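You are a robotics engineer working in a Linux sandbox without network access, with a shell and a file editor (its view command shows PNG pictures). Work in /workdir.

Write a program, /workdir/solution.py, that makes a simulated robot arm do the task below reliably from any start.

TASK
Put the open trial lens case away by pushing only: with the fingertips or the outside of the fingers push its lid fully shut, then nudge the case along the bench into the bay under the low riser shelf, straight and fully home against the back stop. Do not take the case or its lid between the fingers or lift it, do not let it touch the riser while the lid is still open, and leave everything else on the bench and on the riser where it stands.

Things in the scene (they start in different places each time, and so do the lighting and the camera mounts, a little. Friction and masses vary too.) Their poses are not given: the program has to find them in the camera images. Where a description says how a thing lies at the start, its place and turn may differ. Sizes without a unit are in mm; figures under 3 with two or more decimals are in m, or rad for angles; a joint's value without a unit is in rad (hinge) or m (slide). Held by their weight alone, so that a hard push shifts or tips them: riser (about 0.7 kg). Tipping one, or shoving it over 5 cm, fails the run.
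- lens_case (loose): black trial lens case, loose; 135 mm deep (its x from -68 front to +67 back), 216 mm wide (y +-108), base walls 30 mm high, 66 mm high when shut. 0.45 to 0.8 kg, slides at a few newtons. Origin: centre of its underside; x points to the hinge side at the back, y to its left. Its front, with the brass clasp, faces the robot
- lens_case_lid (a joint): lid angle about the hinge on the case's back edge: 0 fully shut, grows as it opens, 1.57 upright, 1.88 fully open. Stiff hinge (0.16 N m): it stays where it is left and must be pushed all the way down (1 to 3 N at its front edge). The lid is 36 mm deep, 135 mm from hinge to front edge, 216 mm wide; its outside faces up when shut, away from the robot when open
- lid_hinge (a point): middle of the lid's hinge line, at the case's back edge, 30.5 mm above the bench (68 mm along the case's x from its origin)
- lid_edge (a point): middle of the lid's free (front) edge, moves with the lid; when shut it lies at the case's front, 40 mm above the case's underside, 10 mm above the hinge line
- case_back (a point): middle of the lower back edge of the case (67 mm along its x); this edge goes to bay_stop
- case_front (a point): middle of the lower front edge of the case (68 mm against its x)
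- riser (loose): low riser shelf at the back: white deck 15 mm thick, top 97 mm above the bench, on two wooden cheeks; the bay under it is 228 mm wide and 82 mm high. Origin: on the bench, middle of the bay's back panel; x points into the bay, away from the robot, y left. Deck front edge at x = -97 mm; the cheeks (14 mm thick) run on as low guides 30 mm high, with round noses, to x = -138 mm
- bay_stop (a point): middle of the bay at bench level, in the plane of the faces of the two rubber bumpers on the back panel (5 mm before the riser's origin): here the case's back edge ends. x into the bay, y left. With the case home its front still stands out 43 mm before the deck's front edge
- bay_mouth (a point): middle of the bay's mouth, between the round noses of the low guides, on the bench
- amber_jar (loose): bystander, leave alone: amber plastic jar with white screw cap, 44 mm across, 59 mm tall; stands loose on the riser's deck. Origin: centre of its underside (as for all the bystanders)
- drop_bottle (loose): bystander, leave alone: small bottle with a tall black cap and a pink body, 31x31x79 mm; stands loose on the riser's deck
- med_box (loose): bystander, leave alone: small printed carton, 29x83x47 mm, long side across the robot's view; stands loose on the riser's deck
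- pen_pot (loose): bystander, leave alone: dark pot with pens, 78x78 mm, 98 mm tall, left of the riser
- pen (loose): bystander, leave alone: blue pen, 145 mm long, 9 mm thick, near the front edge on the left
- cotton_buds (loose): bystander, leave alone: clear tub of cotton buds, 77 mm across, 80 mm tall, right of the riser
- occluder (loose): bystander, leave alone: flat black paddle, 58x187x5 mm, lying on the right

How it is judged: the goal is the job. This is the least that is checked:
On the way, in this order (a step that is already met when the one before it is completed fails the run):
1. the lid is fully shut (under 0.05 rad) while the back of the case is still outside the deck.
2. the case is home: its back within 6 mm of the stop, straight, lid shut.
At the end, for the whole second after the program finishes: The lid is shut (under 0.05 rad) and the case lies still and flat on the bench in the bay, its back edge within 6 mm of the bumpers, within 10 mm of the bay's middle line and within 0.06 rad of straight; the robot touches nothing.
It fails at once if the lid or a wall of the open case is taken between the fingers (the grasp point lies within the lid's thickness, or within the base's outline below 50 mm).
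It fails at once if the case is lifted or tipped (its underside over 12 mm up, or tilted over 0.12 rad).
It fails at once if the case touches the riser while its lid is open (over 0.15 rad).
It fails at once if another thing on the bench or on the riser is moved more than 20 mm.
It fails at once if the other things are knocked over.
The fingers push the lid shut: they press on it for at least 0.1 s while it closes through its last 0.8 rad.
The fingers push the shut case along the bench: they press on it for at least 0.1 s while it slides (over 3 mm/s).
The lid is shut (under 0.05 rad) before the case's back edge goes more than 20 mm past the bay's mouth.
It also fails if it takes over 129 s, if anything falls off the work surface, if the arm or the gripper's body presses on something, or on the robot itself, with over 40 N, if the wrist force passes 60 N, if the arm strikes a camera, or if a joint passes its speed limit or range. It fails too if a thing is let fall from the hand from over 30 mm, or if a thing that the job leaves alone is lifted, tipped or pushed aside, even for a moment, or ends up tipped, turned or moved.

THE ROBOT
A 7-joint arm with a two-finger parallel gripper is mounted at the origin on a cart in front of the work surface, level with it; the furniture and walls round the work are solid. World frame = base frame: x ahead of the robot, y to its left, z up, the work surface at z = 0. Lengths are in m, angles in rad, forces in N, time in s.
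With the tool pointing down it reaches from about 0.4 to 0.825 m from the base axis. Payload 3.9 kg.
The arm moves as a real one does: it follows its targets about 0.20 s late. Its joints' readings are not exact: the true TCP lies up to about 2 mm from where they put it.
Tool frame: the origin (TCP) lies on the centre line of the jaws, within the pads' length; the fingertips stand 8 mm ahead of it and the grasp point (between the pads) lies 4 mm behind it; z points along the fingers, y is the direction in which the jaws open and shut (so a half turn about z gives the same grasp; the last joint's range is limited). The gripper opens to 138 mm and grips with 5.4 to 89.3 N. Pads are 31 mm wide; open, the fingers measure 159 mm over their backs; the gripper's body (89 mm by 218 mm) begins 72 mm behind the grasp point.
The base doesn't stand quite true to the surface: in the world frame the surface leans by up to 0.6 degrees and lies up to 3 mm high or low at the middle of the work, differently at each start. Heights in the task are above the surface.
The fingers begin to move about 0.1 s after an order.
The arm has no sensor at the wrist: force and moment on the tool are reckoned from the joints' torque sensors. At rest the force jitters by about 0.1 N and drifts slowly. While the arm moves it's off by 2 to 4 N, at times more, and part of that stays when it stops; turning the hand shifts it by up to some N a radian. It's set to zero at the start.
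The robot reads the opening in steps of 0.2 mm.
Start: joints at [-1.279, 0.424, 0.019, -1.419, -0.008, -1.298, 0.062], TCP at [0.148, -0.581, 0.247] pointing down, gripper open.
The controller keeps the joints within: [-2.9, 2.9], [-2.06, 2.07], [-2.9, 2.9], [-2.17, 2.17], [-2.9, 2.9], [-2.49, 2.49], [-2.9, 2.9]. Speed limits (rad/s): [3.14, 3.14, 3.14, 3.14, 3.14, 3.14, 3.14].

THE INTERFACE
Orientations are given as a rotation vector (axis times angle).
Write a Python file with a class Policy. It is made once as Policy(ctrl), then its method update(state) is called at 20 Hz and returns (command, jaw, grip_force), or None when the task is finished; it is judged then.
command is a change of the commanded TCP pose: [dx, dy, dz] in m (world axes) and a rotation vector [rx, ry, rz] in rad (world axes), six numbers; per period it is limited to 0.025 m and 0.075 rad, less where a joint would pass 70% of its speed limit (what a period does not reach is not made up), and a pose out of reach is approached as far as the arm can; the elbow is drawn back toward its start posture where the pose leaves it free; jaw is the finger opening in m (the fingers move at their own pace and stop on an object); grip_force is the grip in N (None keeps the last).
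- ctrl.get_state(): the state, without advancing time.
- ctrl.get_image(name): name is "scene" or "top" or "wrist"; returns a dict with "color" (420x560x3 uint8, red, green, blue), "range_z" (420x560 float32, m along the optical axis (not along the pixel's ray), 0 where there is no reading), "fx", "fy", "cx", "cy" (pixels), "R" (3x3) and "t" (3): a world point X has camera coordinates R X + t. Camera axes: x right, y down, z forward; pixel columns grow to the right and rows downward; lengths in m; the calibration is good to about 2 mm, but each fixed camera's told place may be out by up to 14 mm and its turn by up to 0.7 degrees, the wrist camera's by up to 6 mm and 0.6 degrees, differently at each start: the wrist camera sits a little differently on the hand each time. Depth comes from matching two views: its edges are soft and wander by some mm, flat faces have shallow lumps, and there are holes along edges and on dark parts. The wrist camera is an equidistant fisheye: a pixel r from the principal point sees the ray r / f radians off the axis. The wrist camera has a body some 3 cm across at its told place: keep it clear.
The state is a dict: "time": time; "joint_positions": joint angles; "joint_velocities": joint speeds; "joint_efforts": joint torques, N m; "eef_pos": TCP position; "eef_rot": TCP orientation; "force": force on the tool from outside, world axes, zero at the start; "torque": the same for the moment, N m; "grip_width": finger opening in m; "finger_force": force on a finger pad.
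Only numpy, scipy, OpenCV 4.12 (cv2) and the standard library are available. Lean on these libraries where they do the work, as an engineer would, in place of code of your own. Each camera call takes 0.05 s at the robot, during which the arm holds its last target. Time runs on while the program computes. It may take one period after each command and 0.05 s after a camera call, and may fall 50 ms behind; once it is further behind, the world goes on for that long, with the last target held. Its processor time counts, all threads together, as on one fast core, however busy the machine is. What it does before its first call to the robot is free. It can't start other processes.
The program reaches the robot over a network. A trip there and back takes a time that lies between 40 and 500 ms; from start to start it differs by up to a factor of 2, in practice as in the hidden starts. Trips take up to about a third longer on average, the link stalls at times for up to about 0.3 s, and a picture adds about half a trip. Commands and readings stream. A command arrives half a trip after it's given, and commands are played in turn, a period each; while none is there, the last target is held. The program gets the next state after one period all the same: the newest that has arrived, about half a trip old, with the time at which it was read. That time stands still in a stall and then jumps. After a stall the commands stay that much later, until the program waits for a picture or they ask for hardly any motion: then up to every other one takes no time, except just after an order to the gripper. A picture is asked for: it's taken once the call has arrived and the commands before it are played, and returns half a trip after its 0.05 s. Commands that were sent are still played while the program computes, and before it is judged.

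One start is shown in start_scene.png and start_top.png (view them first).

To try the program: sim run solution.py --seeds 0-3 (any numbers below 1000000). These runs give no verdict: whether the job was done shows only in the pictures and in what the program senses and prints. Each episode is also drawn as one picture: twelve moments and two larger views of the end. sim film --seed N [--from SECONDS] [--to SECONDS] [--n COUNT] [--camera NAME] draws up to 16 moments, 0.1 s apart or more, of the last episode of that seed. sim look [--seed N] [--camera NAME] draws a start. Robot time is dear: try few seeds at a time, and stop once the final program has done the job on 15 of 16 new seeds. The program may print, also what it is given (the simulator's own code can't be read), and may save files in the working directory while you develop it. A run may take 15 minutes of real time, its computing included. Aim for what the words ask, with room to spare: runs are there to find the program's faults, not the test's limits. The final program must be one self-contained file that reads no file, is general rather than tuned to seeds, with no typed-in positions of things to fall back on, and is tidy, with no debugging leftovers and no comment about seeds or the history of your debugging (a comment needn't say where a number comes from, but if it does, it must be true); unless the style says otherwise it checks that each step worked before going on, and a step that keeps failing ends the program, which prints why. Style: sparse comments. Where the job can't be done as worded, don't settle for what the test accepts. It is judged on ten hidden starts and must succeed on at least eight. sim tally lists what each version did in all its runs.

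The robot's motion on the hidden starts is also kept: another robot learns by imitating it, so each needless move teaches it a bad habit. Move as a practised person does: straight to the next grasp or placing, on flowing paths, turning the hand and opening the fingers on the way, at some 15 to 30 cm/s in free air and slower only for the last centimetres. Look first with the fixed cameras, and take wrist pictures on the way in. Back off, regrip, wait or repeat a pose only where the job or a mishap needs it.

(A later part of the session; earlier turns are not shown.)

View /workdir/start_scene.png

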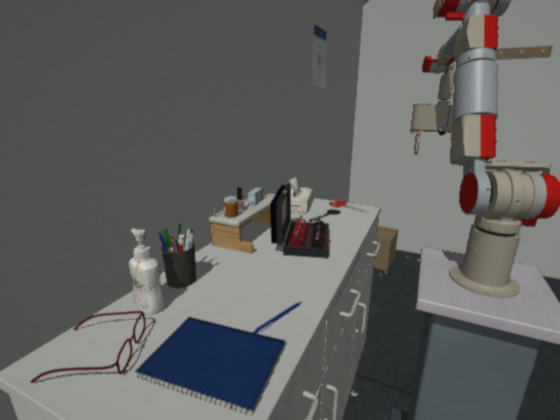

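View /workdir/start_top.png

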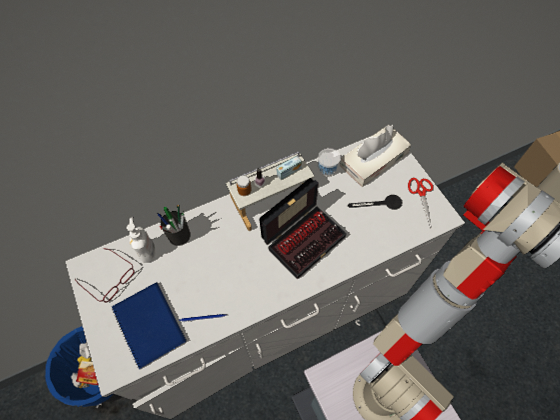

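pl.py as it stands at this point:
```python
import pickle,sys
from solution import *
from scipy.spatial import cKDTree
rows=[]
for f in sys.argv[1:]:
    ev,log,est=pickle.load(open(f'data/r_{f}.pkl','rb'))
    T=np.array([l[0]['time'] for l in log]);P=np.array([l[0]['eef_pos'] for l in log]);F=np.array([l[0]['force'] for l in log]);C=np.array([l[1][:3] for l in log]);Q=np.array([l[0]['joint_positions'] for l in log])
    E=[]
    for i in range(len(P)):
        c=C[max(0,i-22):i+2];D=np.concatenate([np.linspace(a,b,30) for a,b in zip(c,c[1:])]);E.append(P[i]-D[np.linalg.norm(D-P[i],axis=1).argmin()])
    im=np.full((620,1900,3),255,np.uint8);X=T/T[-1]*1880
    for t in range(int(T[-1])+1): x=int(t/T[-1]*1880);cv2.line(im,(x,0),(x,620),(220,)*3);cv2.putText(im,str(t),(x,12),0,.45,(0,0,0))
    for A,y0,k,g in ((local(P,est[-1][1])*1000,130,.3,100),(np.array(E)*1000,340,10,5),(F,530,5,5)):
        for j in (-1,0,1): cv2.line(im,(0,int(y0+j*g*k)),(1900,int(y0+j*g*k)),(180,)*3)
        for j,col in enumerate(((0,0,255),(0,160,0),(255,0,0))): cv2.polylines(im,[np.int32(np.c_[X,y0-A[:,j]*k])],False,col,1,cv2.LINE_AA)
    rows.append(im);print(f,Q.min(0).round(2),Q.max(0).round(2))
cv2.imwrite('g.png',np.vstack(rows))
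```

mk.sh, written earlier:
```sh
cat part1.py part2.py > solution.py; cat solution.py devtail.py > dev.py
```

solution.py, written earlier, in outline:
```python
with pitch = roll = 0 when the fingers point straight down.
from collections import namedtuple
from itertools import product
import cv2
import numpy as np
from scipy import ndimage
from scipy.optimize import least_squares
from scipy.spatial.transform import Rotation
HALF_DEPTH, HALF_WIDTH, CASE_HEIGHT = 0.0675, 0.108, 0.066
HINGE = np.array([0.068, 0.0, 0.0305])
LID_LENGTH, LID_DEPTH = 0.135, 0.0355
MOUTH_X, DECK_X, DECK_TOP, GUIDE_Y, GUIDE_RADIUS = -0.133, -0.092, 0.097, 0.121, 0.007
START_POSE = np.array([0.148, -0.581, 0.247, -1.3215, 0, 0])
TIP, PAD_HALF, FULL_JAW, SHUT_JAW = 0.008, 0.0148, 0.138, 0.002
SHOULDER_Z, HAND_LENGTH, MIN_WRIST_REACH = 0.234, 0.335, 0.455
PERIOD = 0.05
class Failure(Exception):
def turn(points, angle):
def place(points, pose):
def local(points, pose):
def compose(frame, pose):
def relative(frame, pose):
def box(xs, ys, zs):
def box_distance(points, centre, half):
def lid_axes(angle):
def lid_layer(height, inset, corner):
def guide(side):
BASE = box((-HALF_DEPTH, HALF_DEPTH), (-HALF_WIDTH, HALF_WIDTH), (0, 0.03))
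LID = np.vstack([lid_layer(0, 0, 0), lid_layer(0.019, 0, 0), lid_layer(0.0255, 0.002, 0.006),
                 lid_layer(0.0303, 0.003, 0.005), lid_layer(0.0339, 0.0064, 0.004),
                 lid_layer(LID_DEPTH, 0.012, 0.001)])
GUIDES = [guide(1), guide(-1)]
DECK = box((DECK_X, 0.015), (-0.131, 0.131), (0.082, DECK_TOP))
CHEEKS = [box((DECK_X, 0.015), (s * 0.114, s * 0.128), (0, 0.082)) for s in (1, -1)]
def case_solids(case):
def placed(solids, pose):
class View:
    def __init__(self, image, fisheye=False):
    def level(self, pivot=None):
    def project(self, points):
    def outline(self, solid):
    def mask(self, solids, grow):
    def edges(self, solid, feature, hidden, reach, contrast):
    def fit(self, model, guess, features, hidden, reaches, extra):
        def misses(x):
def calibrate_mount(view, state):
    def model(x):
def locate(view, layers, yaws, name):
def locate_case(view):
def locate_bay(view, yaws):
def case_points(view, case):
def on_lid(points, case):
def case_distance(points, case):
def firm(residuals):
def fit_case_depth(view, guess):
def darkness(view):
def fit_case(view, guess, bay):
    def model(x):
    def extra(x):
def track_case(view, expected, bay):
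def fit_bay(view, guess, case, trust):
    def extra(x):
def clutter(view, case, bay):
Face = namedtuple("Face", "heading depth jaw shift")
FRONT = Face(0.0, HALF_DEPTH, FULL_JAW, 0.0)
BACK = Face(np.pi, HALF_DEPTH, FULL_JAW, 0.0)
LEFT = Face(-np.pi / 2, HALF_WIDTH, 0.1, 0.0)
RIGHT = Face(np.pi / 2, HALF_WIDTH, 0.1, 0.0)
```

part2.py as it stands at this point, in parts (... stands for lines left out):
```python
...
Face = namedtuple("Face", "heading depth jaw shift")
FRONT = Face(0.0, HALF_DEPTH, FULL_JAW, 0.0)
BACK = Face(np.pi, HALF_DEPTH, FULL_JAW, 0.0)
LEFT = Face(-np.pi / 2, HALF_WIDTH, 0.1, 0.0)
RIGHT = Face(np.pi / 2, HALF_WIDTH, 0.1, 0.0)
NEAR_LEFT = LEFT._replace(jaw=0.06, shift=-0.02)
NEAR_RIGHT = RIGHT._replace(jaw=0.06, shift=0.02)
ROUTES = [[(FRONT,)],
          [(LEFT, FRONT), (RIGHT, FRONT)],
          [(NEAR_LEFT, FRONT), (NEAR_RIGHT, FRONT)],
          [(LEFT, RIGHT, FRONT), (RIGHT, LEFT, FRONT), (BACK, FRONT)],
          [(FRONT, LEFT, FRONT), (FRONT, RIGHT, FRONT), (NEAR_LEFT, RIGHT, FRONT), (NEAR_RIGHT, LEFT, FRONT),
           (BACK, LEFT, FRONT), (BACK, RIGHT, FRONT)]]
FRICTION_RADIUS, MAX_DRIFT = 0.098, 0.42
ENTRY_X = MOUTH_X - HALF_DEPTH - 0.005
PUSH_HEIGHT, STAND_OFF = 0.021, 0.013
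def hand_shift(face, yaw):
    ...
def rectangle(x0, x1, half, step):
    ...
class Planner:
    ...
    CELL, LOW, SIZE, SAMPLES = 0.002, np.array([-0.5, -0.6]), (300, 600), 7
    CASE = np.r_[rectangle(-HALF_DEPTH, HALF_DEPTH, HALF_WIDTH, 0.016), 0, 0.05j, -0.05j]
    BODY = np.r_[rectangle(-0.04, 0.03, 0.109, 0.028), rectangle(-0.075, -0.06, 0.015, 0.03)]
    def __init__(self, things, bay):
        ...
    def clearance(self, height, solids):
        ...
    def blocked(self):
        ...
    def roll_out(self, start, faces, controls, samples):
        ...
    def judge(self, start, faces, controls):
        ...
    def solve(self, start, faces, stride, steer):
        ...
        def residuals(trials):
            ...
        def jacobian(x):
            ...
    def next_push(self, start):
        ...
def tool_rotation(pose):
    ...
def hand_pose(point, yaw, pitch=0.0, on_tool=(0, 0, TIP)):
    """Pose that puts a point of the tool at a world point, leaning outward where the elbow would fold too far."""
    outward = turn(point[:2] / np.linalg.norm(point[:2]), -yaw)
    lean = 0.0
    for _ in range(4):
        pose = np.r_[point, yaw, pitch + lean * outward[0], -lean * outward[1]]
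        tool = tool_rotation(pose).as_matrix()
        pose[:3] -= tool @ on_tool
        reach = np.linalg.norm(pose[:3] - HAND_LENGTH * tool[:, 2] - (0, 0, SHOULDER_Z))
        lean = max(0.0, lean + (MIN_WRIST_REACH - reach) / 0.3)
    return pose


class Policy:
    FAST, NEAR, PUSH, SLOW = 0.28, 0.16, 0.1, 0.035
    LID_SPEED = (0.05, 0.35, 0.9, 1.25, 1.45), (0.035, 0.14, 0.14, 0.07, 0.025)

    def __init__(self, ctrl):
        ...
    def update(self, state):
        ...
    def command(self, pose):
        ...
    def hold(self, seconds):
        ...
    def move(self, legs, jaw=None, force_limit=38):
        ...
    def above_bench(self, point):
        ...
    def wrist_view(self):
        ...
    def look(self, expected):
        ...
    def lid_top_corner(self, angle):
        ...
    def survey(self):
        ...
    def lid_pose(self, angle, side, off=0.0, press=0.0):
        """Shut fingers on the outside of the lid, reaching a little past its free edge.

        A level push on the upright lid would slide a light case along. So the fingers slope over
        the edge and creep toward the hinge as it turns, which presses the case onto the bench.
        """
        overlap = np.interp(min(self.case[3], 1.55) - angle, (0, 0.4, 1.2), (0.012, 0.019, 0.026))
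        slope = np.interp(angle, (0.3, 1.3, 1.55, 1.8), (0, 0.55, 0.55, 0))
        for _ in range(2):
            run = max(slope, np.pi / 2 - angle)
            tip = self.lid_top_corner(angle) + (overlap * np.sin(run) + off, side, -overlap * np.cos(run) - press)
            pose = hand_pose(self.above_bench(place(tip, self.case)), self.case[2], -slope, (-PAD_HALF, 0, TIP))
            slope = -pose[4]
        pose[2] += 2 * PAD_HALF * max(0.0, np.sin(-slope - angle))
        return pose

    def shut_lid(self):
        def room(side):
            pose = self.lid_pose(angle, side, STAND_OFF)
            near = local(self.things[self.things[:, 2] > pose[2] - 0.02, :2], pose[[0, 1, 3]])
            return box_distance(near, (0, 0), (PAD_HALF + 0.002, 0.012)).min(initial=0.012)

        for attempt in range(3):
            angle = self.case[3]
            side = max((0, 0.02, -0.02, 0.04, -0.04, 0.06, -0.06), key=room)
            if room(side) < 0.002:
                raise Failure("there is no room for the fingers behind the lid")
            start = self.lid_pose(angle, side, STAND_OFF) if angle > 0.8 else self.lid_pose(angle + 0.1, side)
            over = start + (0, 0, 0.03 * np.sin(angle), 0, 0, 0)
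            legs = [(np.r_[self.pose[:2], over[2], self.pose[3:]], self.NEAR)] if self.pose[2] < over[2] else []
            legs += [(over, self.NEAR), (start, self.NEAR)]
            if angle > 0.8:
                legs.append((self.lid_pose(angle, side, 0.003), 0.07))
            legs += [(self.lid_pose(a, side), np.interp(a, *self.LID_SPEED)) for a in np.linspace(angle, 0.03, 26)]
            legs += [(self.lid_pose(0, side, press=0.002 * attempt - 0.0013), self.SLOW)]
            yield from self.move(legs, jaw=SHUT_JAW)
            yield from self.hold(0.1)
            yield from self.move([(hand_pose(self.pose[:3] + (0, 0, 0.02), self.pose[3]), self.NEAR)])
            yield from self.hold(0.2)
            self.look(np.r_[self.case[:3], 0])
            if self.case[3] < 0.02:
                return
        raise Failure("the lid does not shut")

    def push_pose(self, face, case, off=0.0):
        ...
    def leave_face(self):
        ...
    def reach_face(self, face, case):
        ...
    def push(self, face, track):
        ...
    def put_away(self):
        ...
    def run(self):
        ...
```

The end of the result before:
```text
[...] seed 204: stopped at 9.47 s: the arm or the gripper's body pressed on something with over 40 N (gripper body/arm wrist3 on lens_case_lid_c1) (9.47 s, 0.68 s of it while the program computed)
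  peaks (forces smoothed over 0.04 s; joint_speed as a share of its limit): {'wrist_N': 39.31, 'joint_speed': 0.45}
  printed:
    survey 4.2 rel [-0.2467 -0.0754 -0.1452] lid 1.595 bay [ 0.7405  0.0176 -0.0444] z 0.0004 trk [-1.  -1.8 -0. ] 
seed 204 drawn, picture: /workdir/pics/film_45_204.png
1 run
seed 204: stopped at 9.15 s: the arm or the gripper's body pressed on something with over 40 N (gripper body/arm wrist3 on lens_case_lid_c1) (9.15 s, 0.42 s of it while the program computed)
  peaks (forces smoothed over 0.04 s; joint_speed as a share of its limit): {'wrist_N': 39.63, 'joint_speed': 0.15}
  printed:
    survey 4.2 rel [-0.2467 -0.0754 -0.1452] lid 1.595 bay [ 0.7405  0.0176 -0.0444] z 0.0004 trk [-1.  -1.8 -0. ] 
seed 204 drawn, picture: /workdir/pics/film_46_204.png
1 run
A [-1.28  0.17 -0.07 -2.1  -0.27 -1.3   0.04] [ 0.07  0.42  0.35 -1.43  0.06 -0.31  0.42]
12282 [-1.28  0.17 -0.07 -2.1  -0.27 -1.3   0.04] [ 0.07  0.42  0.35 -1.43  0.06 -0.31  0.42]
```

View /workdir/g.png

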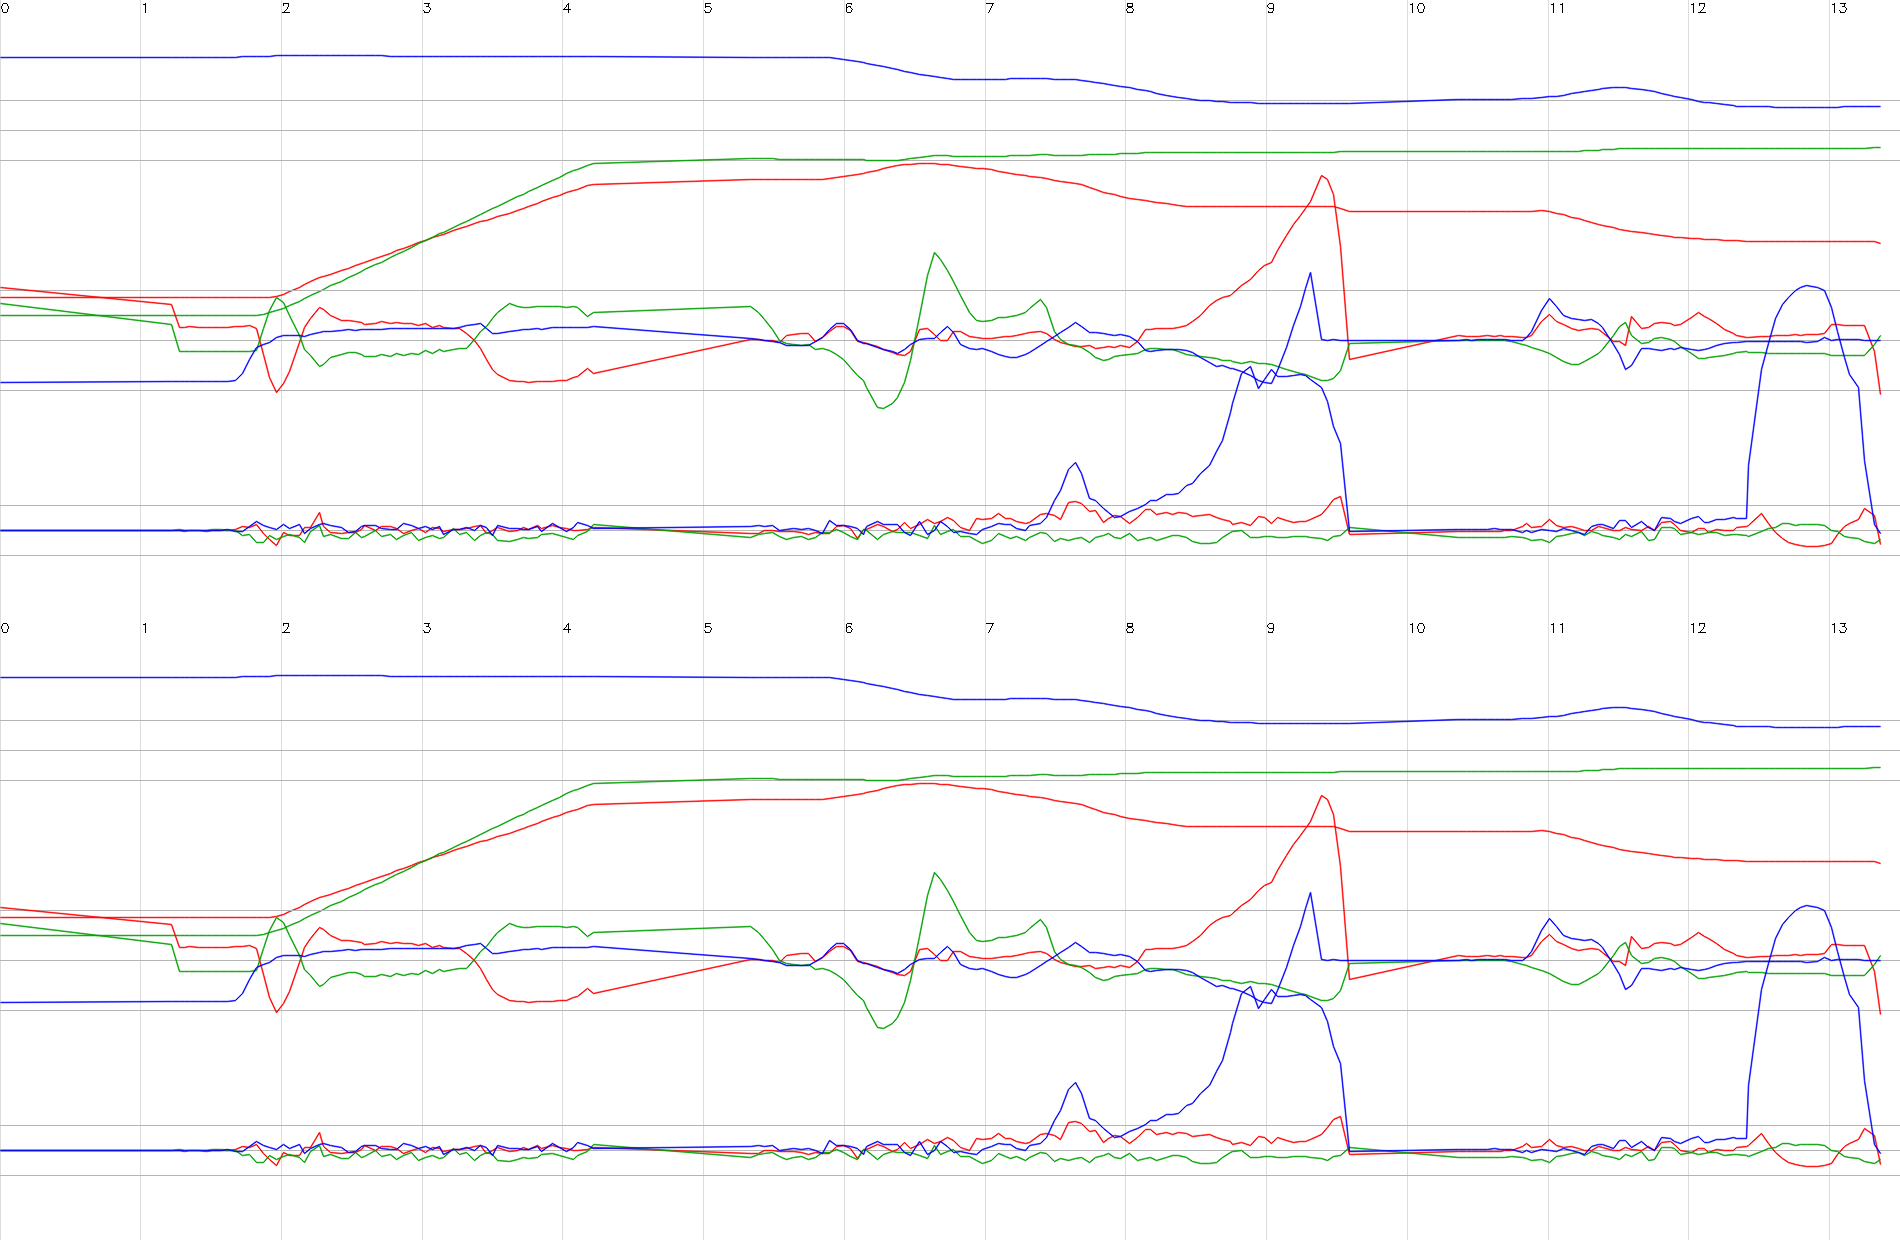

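```bash
cd /workdir; rm data/r_A.pkl; python3 - <<'E'
def rep(s,a,b):
    assert a in s,a
    return s.replace(a,b)
s=open('part2.py').read()
a=s.index("    def shut_lid");b=s.index("            legs += [(self.lid_pose(0, side, press")
s=s[:a]+'''    def shut_lid(self):
        def room(approach):
            pose = self.lid_pose(angle, *approach)
            near = local(self.things[self.things[:, 2] > pose[2] - 0.02, :2], pose[[0, 1, 3]])
            return box_distance(near, (0, 0), (PAD_HALF + 0.002, 0.014)).min(initial=0.008)

        for attempt in range(3):
            angle = self.case[3]
            # An upright lid is met at speed: the case's inertia then holds it while the lid turns.
            wanted = np.interp(angle, (1.3, 1.5), (STAND_OFF, 0.026))
            side, run_up = max(product((0, 0.02, -0.02, 0.04, -0.04, 0.06, -0.06),
                                       np.linspace(wanted, STAND_OFF, 3)), key=room)
            if room((side, run_up)) < 0.002:
                raise Failure("there is no room for the fingers behind the lid")
            start = self.lid_pose(angle, side, run_up) if angle > 0.8 else self.lid_pose(angle + 0.1, side)
            over = start + (0, 0, 0.025 * np.sin(angle), 0, 0, 0)
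            legs = [(np.r_[self.pose[:2], over[2], self.pose[3:]], self.NEAR)] if self.pose[2] < over[2] else []
            legs += [(over, self.NEAR), (start, self.PUSH)]
            legs += [(self.lid_pose(a, side), np.interp(a, (0.05, 0.35, 0.9), (self.SLOW, 0.14, 0.18)))
                     for a in np.linspace(angle, 0.03, 20)]
'''+s[b:]
s=rep(s,"    LID_SPEED = (0.05, 0.35, 0.9, 1.25, 1.45), (0.035, 0.14, 0.14, 0.07, 0.025)\n","")
s=rep(s,"(0.3, 1.3, 1.55, 1.8)","(0.3, 1.3, 1.62, 1.8)")
open('part2.py','w').write(s)
E
sh mk.sh; cat dev.py > exp.py; cat >> exp.py <<'E'
_Q=Policy
class Policy(_Q):
    def put_away(s): yield from ()
E
sim run exp.py --seeds 204 | tee o.txt; python3 pl.py 12282
```

View /workdir/g.png

```text
seed 204: ran (12.2 s, 0.95 s of it while the program computed)
  peaks (forces smoothed over 0.04 s; joint_speed as a share of its limit): {'wrist_N': 8.5, 'joint_speed': 0.5}
  printed:
    survey 4.5 rel [-0.2462 -0.0757 -0.1432] lid 1.595 bay [ 0.7403  0.0175 -0.0463] z 0.0004 trk [-1.1 -1.8 -0. ] 
    look 9.3 rel [-0.2576 -0.0736 -0.131 ] lid -0.001 bay [ 0.7384  0.0164 -0.0465] z 0.0002 trk [-0.  -0.3 -2.2] 
    done: 190.1 mm from the stop, -73.6 mm off centre, turned -0.131 rad, lid at -0.001 rad
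    data/r_12282.pkl
seed 204 drawn, picture: /workdir/pics/film_47_204.png
1 run
12282 [-1.28  0.18 -0.03 -2.08 -0.28 -1.3   0.04] [ 0.03  0.42  0.35 -1.43  0.01 -0.32  0.42]
```

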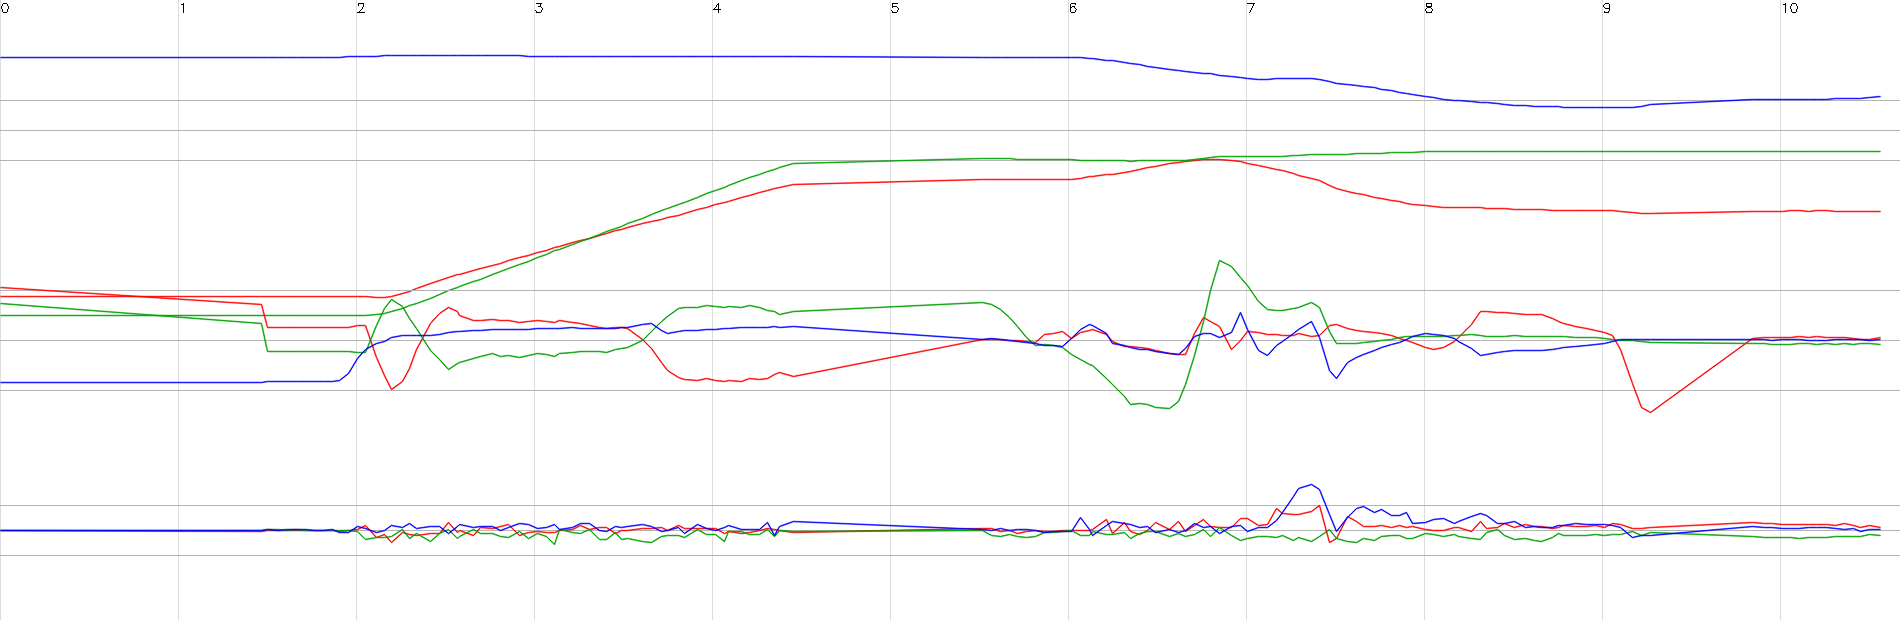

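```bash
cd /workdir; awk 'length>120' solution.py; sim run solution.py --seeds 24,202,204 | grep -v printed
```

```text
seed 24: ran (23.18 s, 0.82 s of it while the program computed)
  peaks (forces smoothed over 0.04 s; joint_speed as a share of its limit): {'wrist_N': 6.98, 'joint_speed': 0.49}
    done: 0.6 mm from the stop, -3.0 mm off centre, turned -0.000 rad, lid at -0.001 rad
seed 202: ran (24.1 s, 1.12 s of it while the program computed)
  peaks (forces smoothed over 0.04 s; joint_speed as a share of its limit): {'wrist_N': 10.63, 'joint_speed': 0.47}
    done: 0.7 mm from the stop, -2.0 mm off centre, turned 0.001 rad, lid at 0.002 rad
seed 204: ran (22.29 s, 1.23 s of it while the program computed)
  peaks (forces smoothed over 0.04 s; joint_speed as a share of its limit): {'wrist_N': 8.7, 'joint_speed': 0.5}
    done: 0.9 mm from the stop, -1.4 mm off centre, turned 0.000 rad, lid at -0.003 rad
seed 24 drawn, picture: /workdir/pics/film_50_24.png
seed 202 drawn, picture: /workdir/pics/film_50_202.png
seed 204 drawn, picture: /workdir/pics/film_50_204.png
3 run
```

```bash
cd /workdir; sim run solution.py --seeds 300-307 | grep -v printed
```

```text
seed 300: ran (23.46 s, 1.13 s of it while the program computed)
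  peaks (forces smoothed over 0.04 s; joint_speed as a share of its limit): {'wrist_N': 5.66, 'joint_speed': 0.49}
    done: 1.0 mm from the stop, 1.1 mm off centre, turned 0.001 rad, lid at -0.000 rad
seed 301: ran (23.34 s, 1.82 s of it while the program computed)
  peaks (forces smoothed over 0.04 s; joint_speed as a share of its limit): {'wrist_N': 18.85, 'joint_speed': 0.49}
    done: 0.7 mm from the stop, 0.2 mm off centre, turned 0.003 rad, lid at 0.003 rad
seed 302: ran (17.76 s, 1.26 s of it while the program computed)
  peaks (forces smoothed over 0.04 s; joint_speed as a share of its limit): {'wrist_N': 5.5, 'joint_speed': 0.55}
    done: 1.3 mm from the stop, -0.6 mm off centre, turned 0.002 rad, lid at -0.001 rad
seed 303: ran (18.34 s, 1.06 s of it while the program computed)
  peaks (forces smoothed over 0.04 s; joint_speed as a share of its limit): {'wrist_N': 10.35, 'joint_speed': 0.61}
    done: 0.8 mm from the stop, 1.0 mm off centre, turned -0.000 rad, lid at -0.001 rad
seed 304: ran (21.09 s, 0.7 s of it while the program computed)
  peaks (forces smoothed over 0.04 s; joint_speed as a share of its limit): {'wrist_N': 12.67, 'joint_speed': 0.56}
    done: 0.6 mm from the stop, -1.6 mm off centre, turned 0.002 rad, lid at 0.002 rad
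seed 305: ran (19.0 s, 1.18 s of it while the program computed)
  peaks (forces smoothed over 0.04 s; joint_speed as a share of its limit): {'wrist_N': 10.27, 'joint_speed': 0.53}
    done: 1.2 mm from the stop, -0.3 mm off centre, turned -0.002 rad, lid at 0.001 rad
seed 306: ran (25.08 s, 1.37 s of it while the program computed)
  peaks (forces smoothed over 0.04 s; joint_speed as a share of its limit): {'wrist_N': 5.42, 'joint_speed': 0.53}
    done: 1.0 mm from the stop, 0.8 mm off centre, turned 0.001 rad, lid at -0.002 rad
seed 307: ran (21.63 s, 1.28 s of it while the program computed)
  peaks (forces smoothed over 0.04 s; joint_speed as a share of its limit): {'wrist_N': 6.95, 'joint_speed': 0.51}
    done: 0.6 mm from the stop, 1.6 mm off centre, turned 0.000 rad, lid at -0.002 rad
seed 300 drawn, picture: /workdir/pics/film_58_300.png
seed 301 drawn, picture: /workdir/pics/film_58_301.png
seed 302 drawn, picture: /workdir/pics/film_58_302.png
seed 303 drawn, picture: /workdir/pics/film_58_303.png
seed 304 drawn, picture: /workdir/pics/film_58_304.png
seed 305 drawn, picture: /workdir/pics/film_58_305.png
seed 306 drawn, picture: /workdir/pics/film_58_306.png
seed 307 drawn, picture: /workdir/pics/film_58_307.png
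8 run
```

```bash
cd /workdir; sim run solution.py --seeds 308-315 | grep -v printed; sim tally | tail -8; python3 - <<'E'
import cv2,glob,numpy as np
for k,a in enumerate((300,308)):
    L=[]
    for s in range(a,a+8):
        g=glob.glob(f'pics/film_*_{s}.png')
        im=cv2.imread(g[0]) if g else np.zeros((1125,1200,3),np.uint8)
        z=lambda x:cv2.resize(x[70:205,30:210],(320,240),interpolation=cv2.INTER_CUBIC)
        r=np.hstack([z(im[:225,:300]),z(im[450:675,900:]),cv2.resize(im[675:,:600],(320,240),interpolation=cv2.INTER_AREA)]);cv2.putText(r,str(s),(5,22),0,.7,(0,255,255),2);L.append(r)
    cv2.imwrite(f'c{k}.png',np.vstack([np.hstack(L[i:i+2]) for i in range(0,8,2)]))
E
```

View /workdir/c0.png

View /workdir/c1.png

```text
seed 308: ran (23.68 s, 1.29 s of it while the program computed)
  peaks (forces smoothed over 0.04 s; joint_speed as a share of its limit): {'wrist_N': 5.37, 'joint_speed': 0.49}
    done: 0.9 mm from the stop, -2.2 mm off centre, turned -0.001 rad, lid at -0.002 rad
seed 309: ran (17.1 s, 1.08 s of it while the program computed)
  peaks (forces smoothed over 0.04 s; joint_speed as a share of its limit): {'wrist_N': 8.82, 'joint_speed': 0.55}
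    done: 1.1 mm from the stop, -1.2 mm off centre, turned -0.002 rad, lid at -0.000 rad
seed 310: ran (21.89 s, 0.8 s of it while the program computed)
  peaks (forces smoothed over 0.04 s; joint_speed as a share of its limit): {'wrist_N': 10.38, 'joint_speed': 0.53}
    done: 0.9 mm from the stop, -4.3 mm off centre, turned -0.004 rad, lid at 0.000 rad
seed 311: ran (20.63 s, 1.16 s of it while the program computed)
  peaks (forces smoothed over 0.04 s; joint_speed as a share of its limit): {'wrist_N': 7.57, 'joint_speed': 0.55}
    done: 1.5 mm from the stop, 0.0 mm off centre, turned 0.011 rad, lid at -0.001 rad
seed 312: ran (21.67 s, 1.43 s of it while the program computed)
  peaks (forces smoothed over 0.04 s; joint_speed as a share of its limit): {'wrist_N': 9.31, 'joint_speed': 0.45}
    done: 1.5 mm from the stop, 2.6 mm off centre, turned -0.002 rad, lid at -0.000 rad
seed 313: ran (23.66 s, 1.7 s of it while the program computed)
  peaks (forces smoothed over 0.04 s; joint_speed as a share of its limit): {'wrist_N': 4.76, 'joint_speed': 0.5}
    done: 1.9 mm from the stop, 1.1 mm off centre, turned -0.000 rad, lid at -0.004 rad
seed 314: ran (22.34 s, 1.1 s of it while the program computed)
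  peaks (forces smoothed over 0.04 s; joint_speed as a share of its limit): {'wrist_N': 7.89, 'joint_speed': 0.49}
    done: 1.0 mm from the stop, -2.1 mm off centre, turned -0.001 rad, lid at -0.003 rad
seed 315: ran (23.02 s, 1.06 s of it while the program computed)
  peaks (forces smoothed over 0.04 s; joint_speed as a share of its limit): {'wrist_N': 6.54, 'joint_speed': 0.49}
    done: 1.0 mm from the stop, -0.4 mm off centre, turned 0.000 rad, lid at -0.001 rad
seed 308 drawn, picture: /workdir/pics/film_66_308.png
seed 309 drawn, picture: /workdir/pics/film_66_309.png
seed 310 drawn, picture: /workdir/pics/film_66_310.png
seed 311 drawn, picture: /workdir/pics/film_66_311.png
seed 312 drawn, picture: /workdir/pics/film_66_312.png
seed 313 drawn, picture: /workdir/pics/film_66_313.png
seed 314 drawn, picture: /workdir/pics/film_66_314.png
seed 315 drawn, picture: /workdir/pics/film_66_315.png
8 run
version 12, ver.py: 6 runs, on seeds 100-105; peak wrist force 14 N, highest fall 0 mm, largest shift of a thing to be left alone 2 mm
version 13, solution.py: 8 runs, on seeds 200-207; peak wrist force 15 N, highest fall 0 mm, largest shift of a thing to be left alone 4 mm
version 14, dev.py: 2 runs, on seeds 202,204; peak wrist force 65 N, highest fall 0 mm, largest shift of a thing to be left alone 0 mm
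version 15, exp.py: 1 runs, on seeds 204; peak wrist force 48 N, highest fall 0 mm, largest shift of a thing to be left alone 0 mm
version 16, exp.py: 1 runs, on seeds 204; peak wrist force 39 N, highest fall 0 mm, largest shift of a thing to be left alone 0 mm
version 17, exp2.py: 1 runs, on seeds 204; peak wrist force 40 N, highest fall 0 mm, largest shift of a thing to be left alone 0 mm
version 18, exp.py: 1 runs, on seeds 204; peak wrist force 8 N, highest fall 0 mm, largest shift of a thing to be left alone 0 mm
version 19, solution.py as it stands: 19 runs, on seeds 24,202,204,300-315; peak wrist force 19 N, highest fall 0 mm, largest shift of a thing to be left alone 3 mm
```

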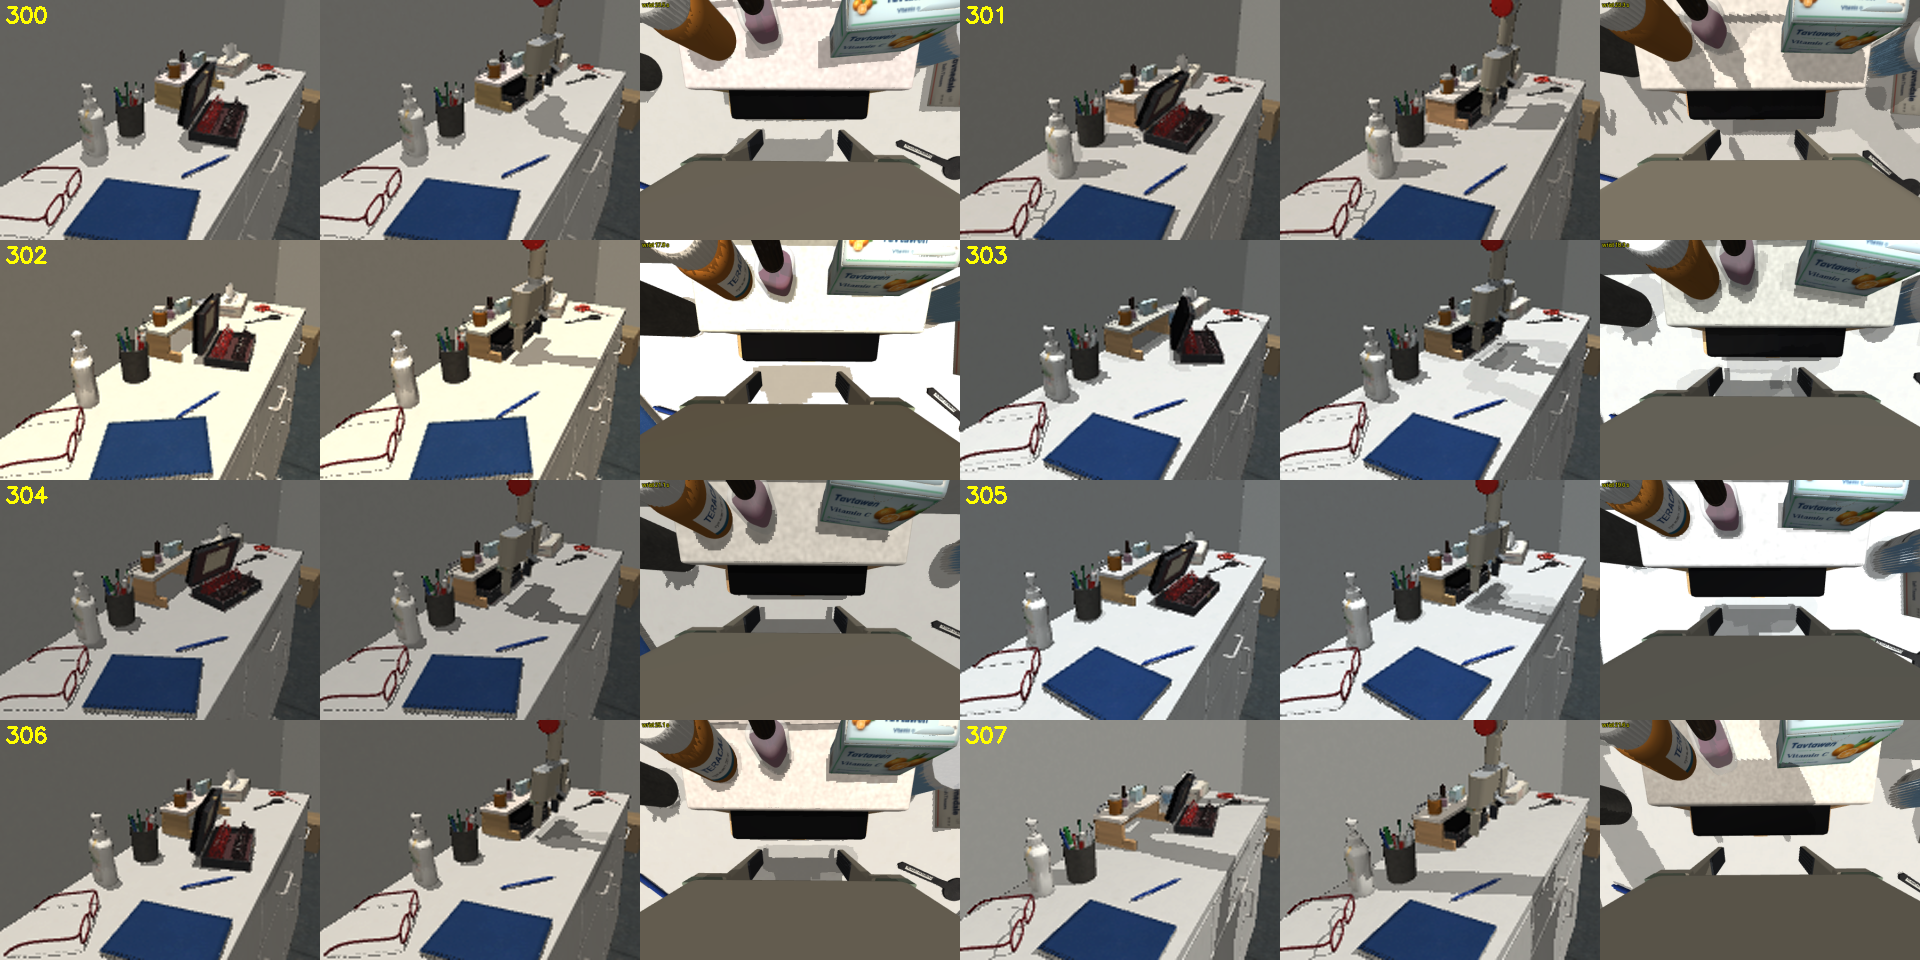

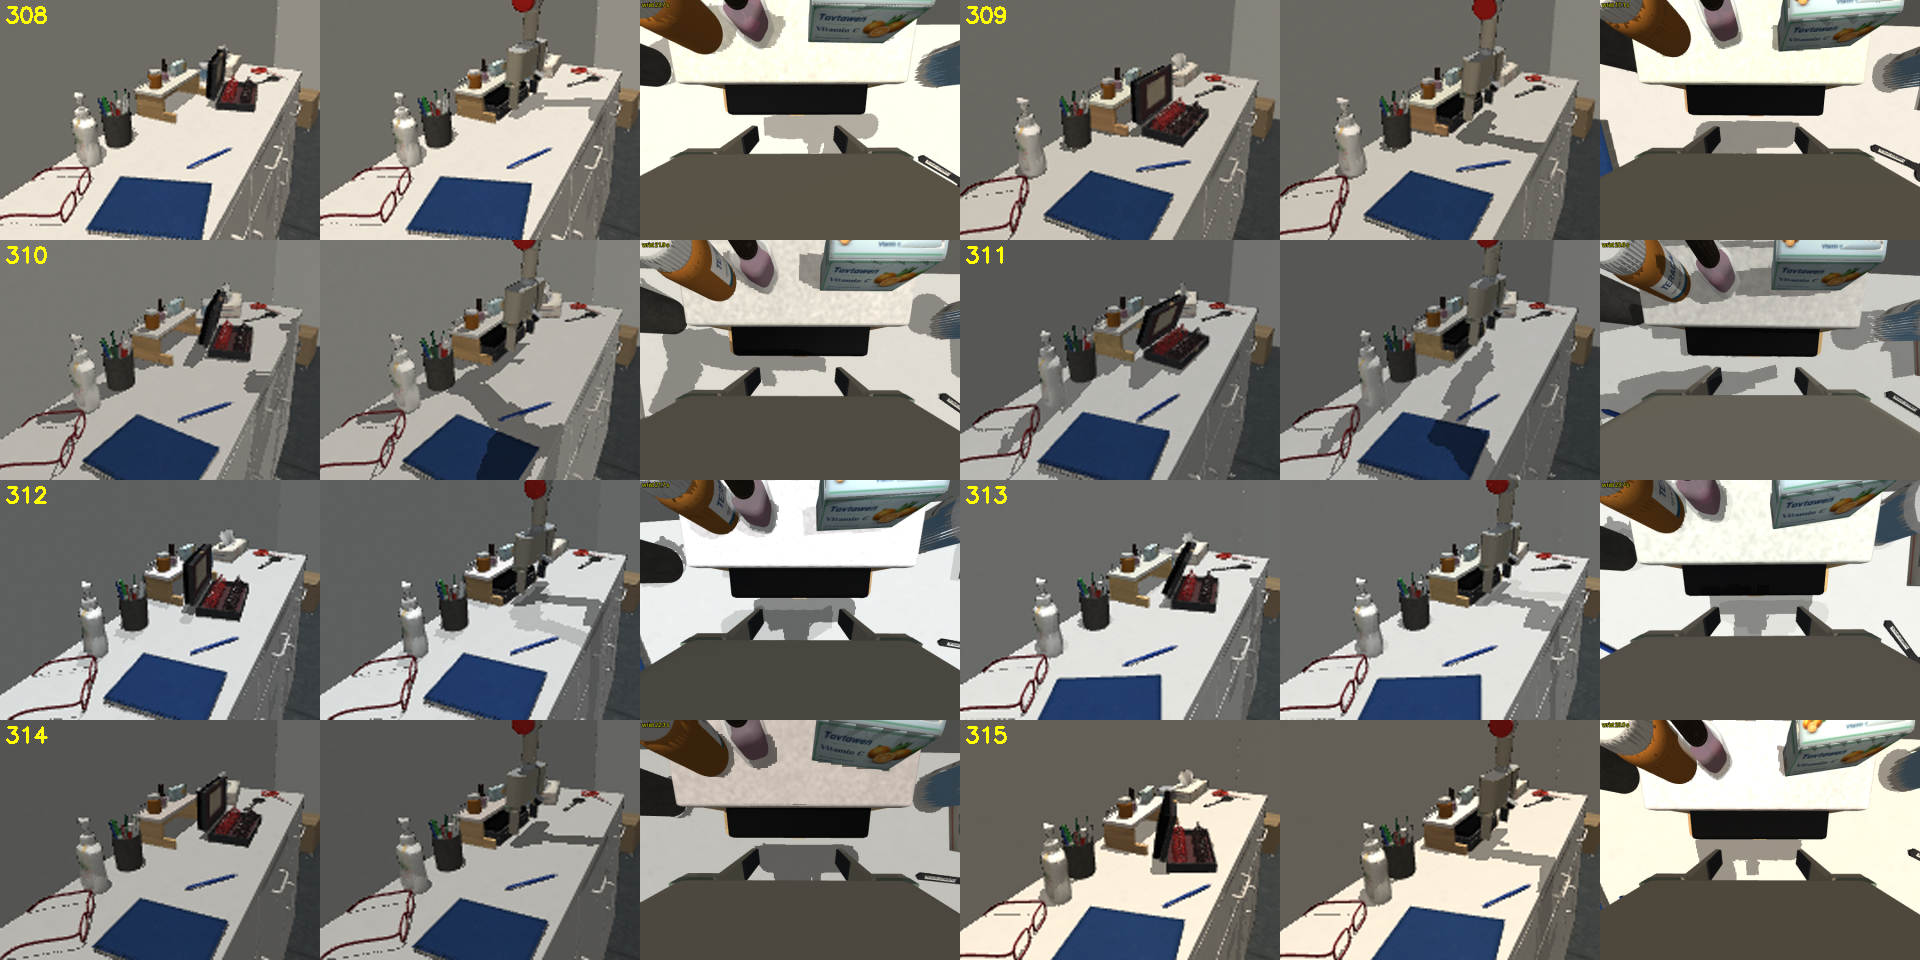

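```bash
cd /workdir; sim tally; wc -l solution.py; grep -nE 'import|open\(|seed|print\(|# ' solution.py; mkdir -p dev; for f in *.py *.sh *.txt *.png; do case $f in solution.py|start_*) ;; *) mv $f dev/;; esac; done; mv data looks dev/; python3 -c "import solution"; ls
```

```text
versions 1-7: 16 runs
version 8, exp.py: 1 runs, on seeds 28; peak wrist force 20 N, highest fall 0 mm, largest shift of a thing to be left alone 0 mm
version 9, ver.py: 6 runs, on seeds 6,20-21,24,55,68; peak wrist force 42 N, highest fall 0 mm, largest shift of a thing to be left alone 1 mm
version 10, exp2.py: 2 runs, on seeds 6,24; peak wrist force 23 N, highest fall 0 mm, largest shift of a thing to be left alone 0 mm
version 11, exp.py: 2 runs, on seeds 6,24; peak wrist force 17 N, highest fall 0 mm, largest shift of a thing to be left alone 0 mm
version 12, ver.py: 6 runs, on seeds 100-105; peak wrist force 14 N, highest fall 0 mm, largest shift of a thing to be left alone 2 mm
version 13, solution.py: 8 runs, on seeds 200-207; peak wrist force 15 N, highest fall 0 mm, largest shift of a thing to be left alone 4 mm
version 14, dev.py: 2 runs, on seeds 202,204; peak wrist force 65 N, highest fall 0 mm, largest shift of a thing to be left alone 0 mm
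version 15, exp.py: 1 runs, on seeds 204; peak wrist force 48 N, highest fall 0 mm, largest shift of a thing to be left alone 0 mm
version 16, exp.py: 1 runs, on seeds 204; peak wrist force 39 N, highest fall 0 mm, largest shift of a thing to be left alone 0 mm
version 17, exp2.py: 1 runs, on seeds 204; peak wrist force 40 N, highest fall 0 mm, largest shift of a thing to be left alone 0 mm
version 18, exp.py: 1 runs, on seeds 204; peak wrist force 8 N, highest fall 0 mm, largest shift of a thing to be left alone 0 mm
version 19, solution.py as it stands: 19 runs, on seeds 24,202,204,300-315; peak wrist force 19 N, highest fall 0 mm, largest shift of a thing to be left alone 3 mm
778 solution.py
7:from collections import namedtuple
8:from itertools import product
10:import cv2
11:import numpy as np
12:from scipy import ndimage
13:from scipy.optimize import least_squares
14:from scipy.spatial.transform import Rotation
33:# ---------------------------------------------------------------- geometry
106:# ---------------------------------------------------------------- vision
227:        print("the pads are not clear in the wrist picture; using the camera's told place")
319:        # x[4] widens the outline, to take up errors in range without favouring one side.
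376:# ---------------------------------------------------------------- planning
378:# heading: direction of the push in the case's frame; depth: from the face to the case's middle;
379:# shift: of the hand along the face, to the left of the heading.
483:            # Keep the last push straight and long enough to take up what the earlier ones leave.
525:# ---------------------------------------------------------------- motion
603:            # With the hand turned the camera's errors differ, so only the relative pose is kept.
629:        # The top camera only fills in what the wrist camera could not see.
661:            # An upright lid is met at speed: the case's inertia then holds it while the lid turns.
691:        # Fingers that lean over the case touch it higher up.
752:            # Stop just short until the gap has been seen from close by, so as not to shove the riser.
770:            print(f"done: {-1000 * (x + HALF_DEPTH):.1f} mm from the stop, {1000 * y:.1f} mm off centre, "
773:            print("stopped:", failure)
dev
pics
solution.py
start_scene.png
start_top.png
```

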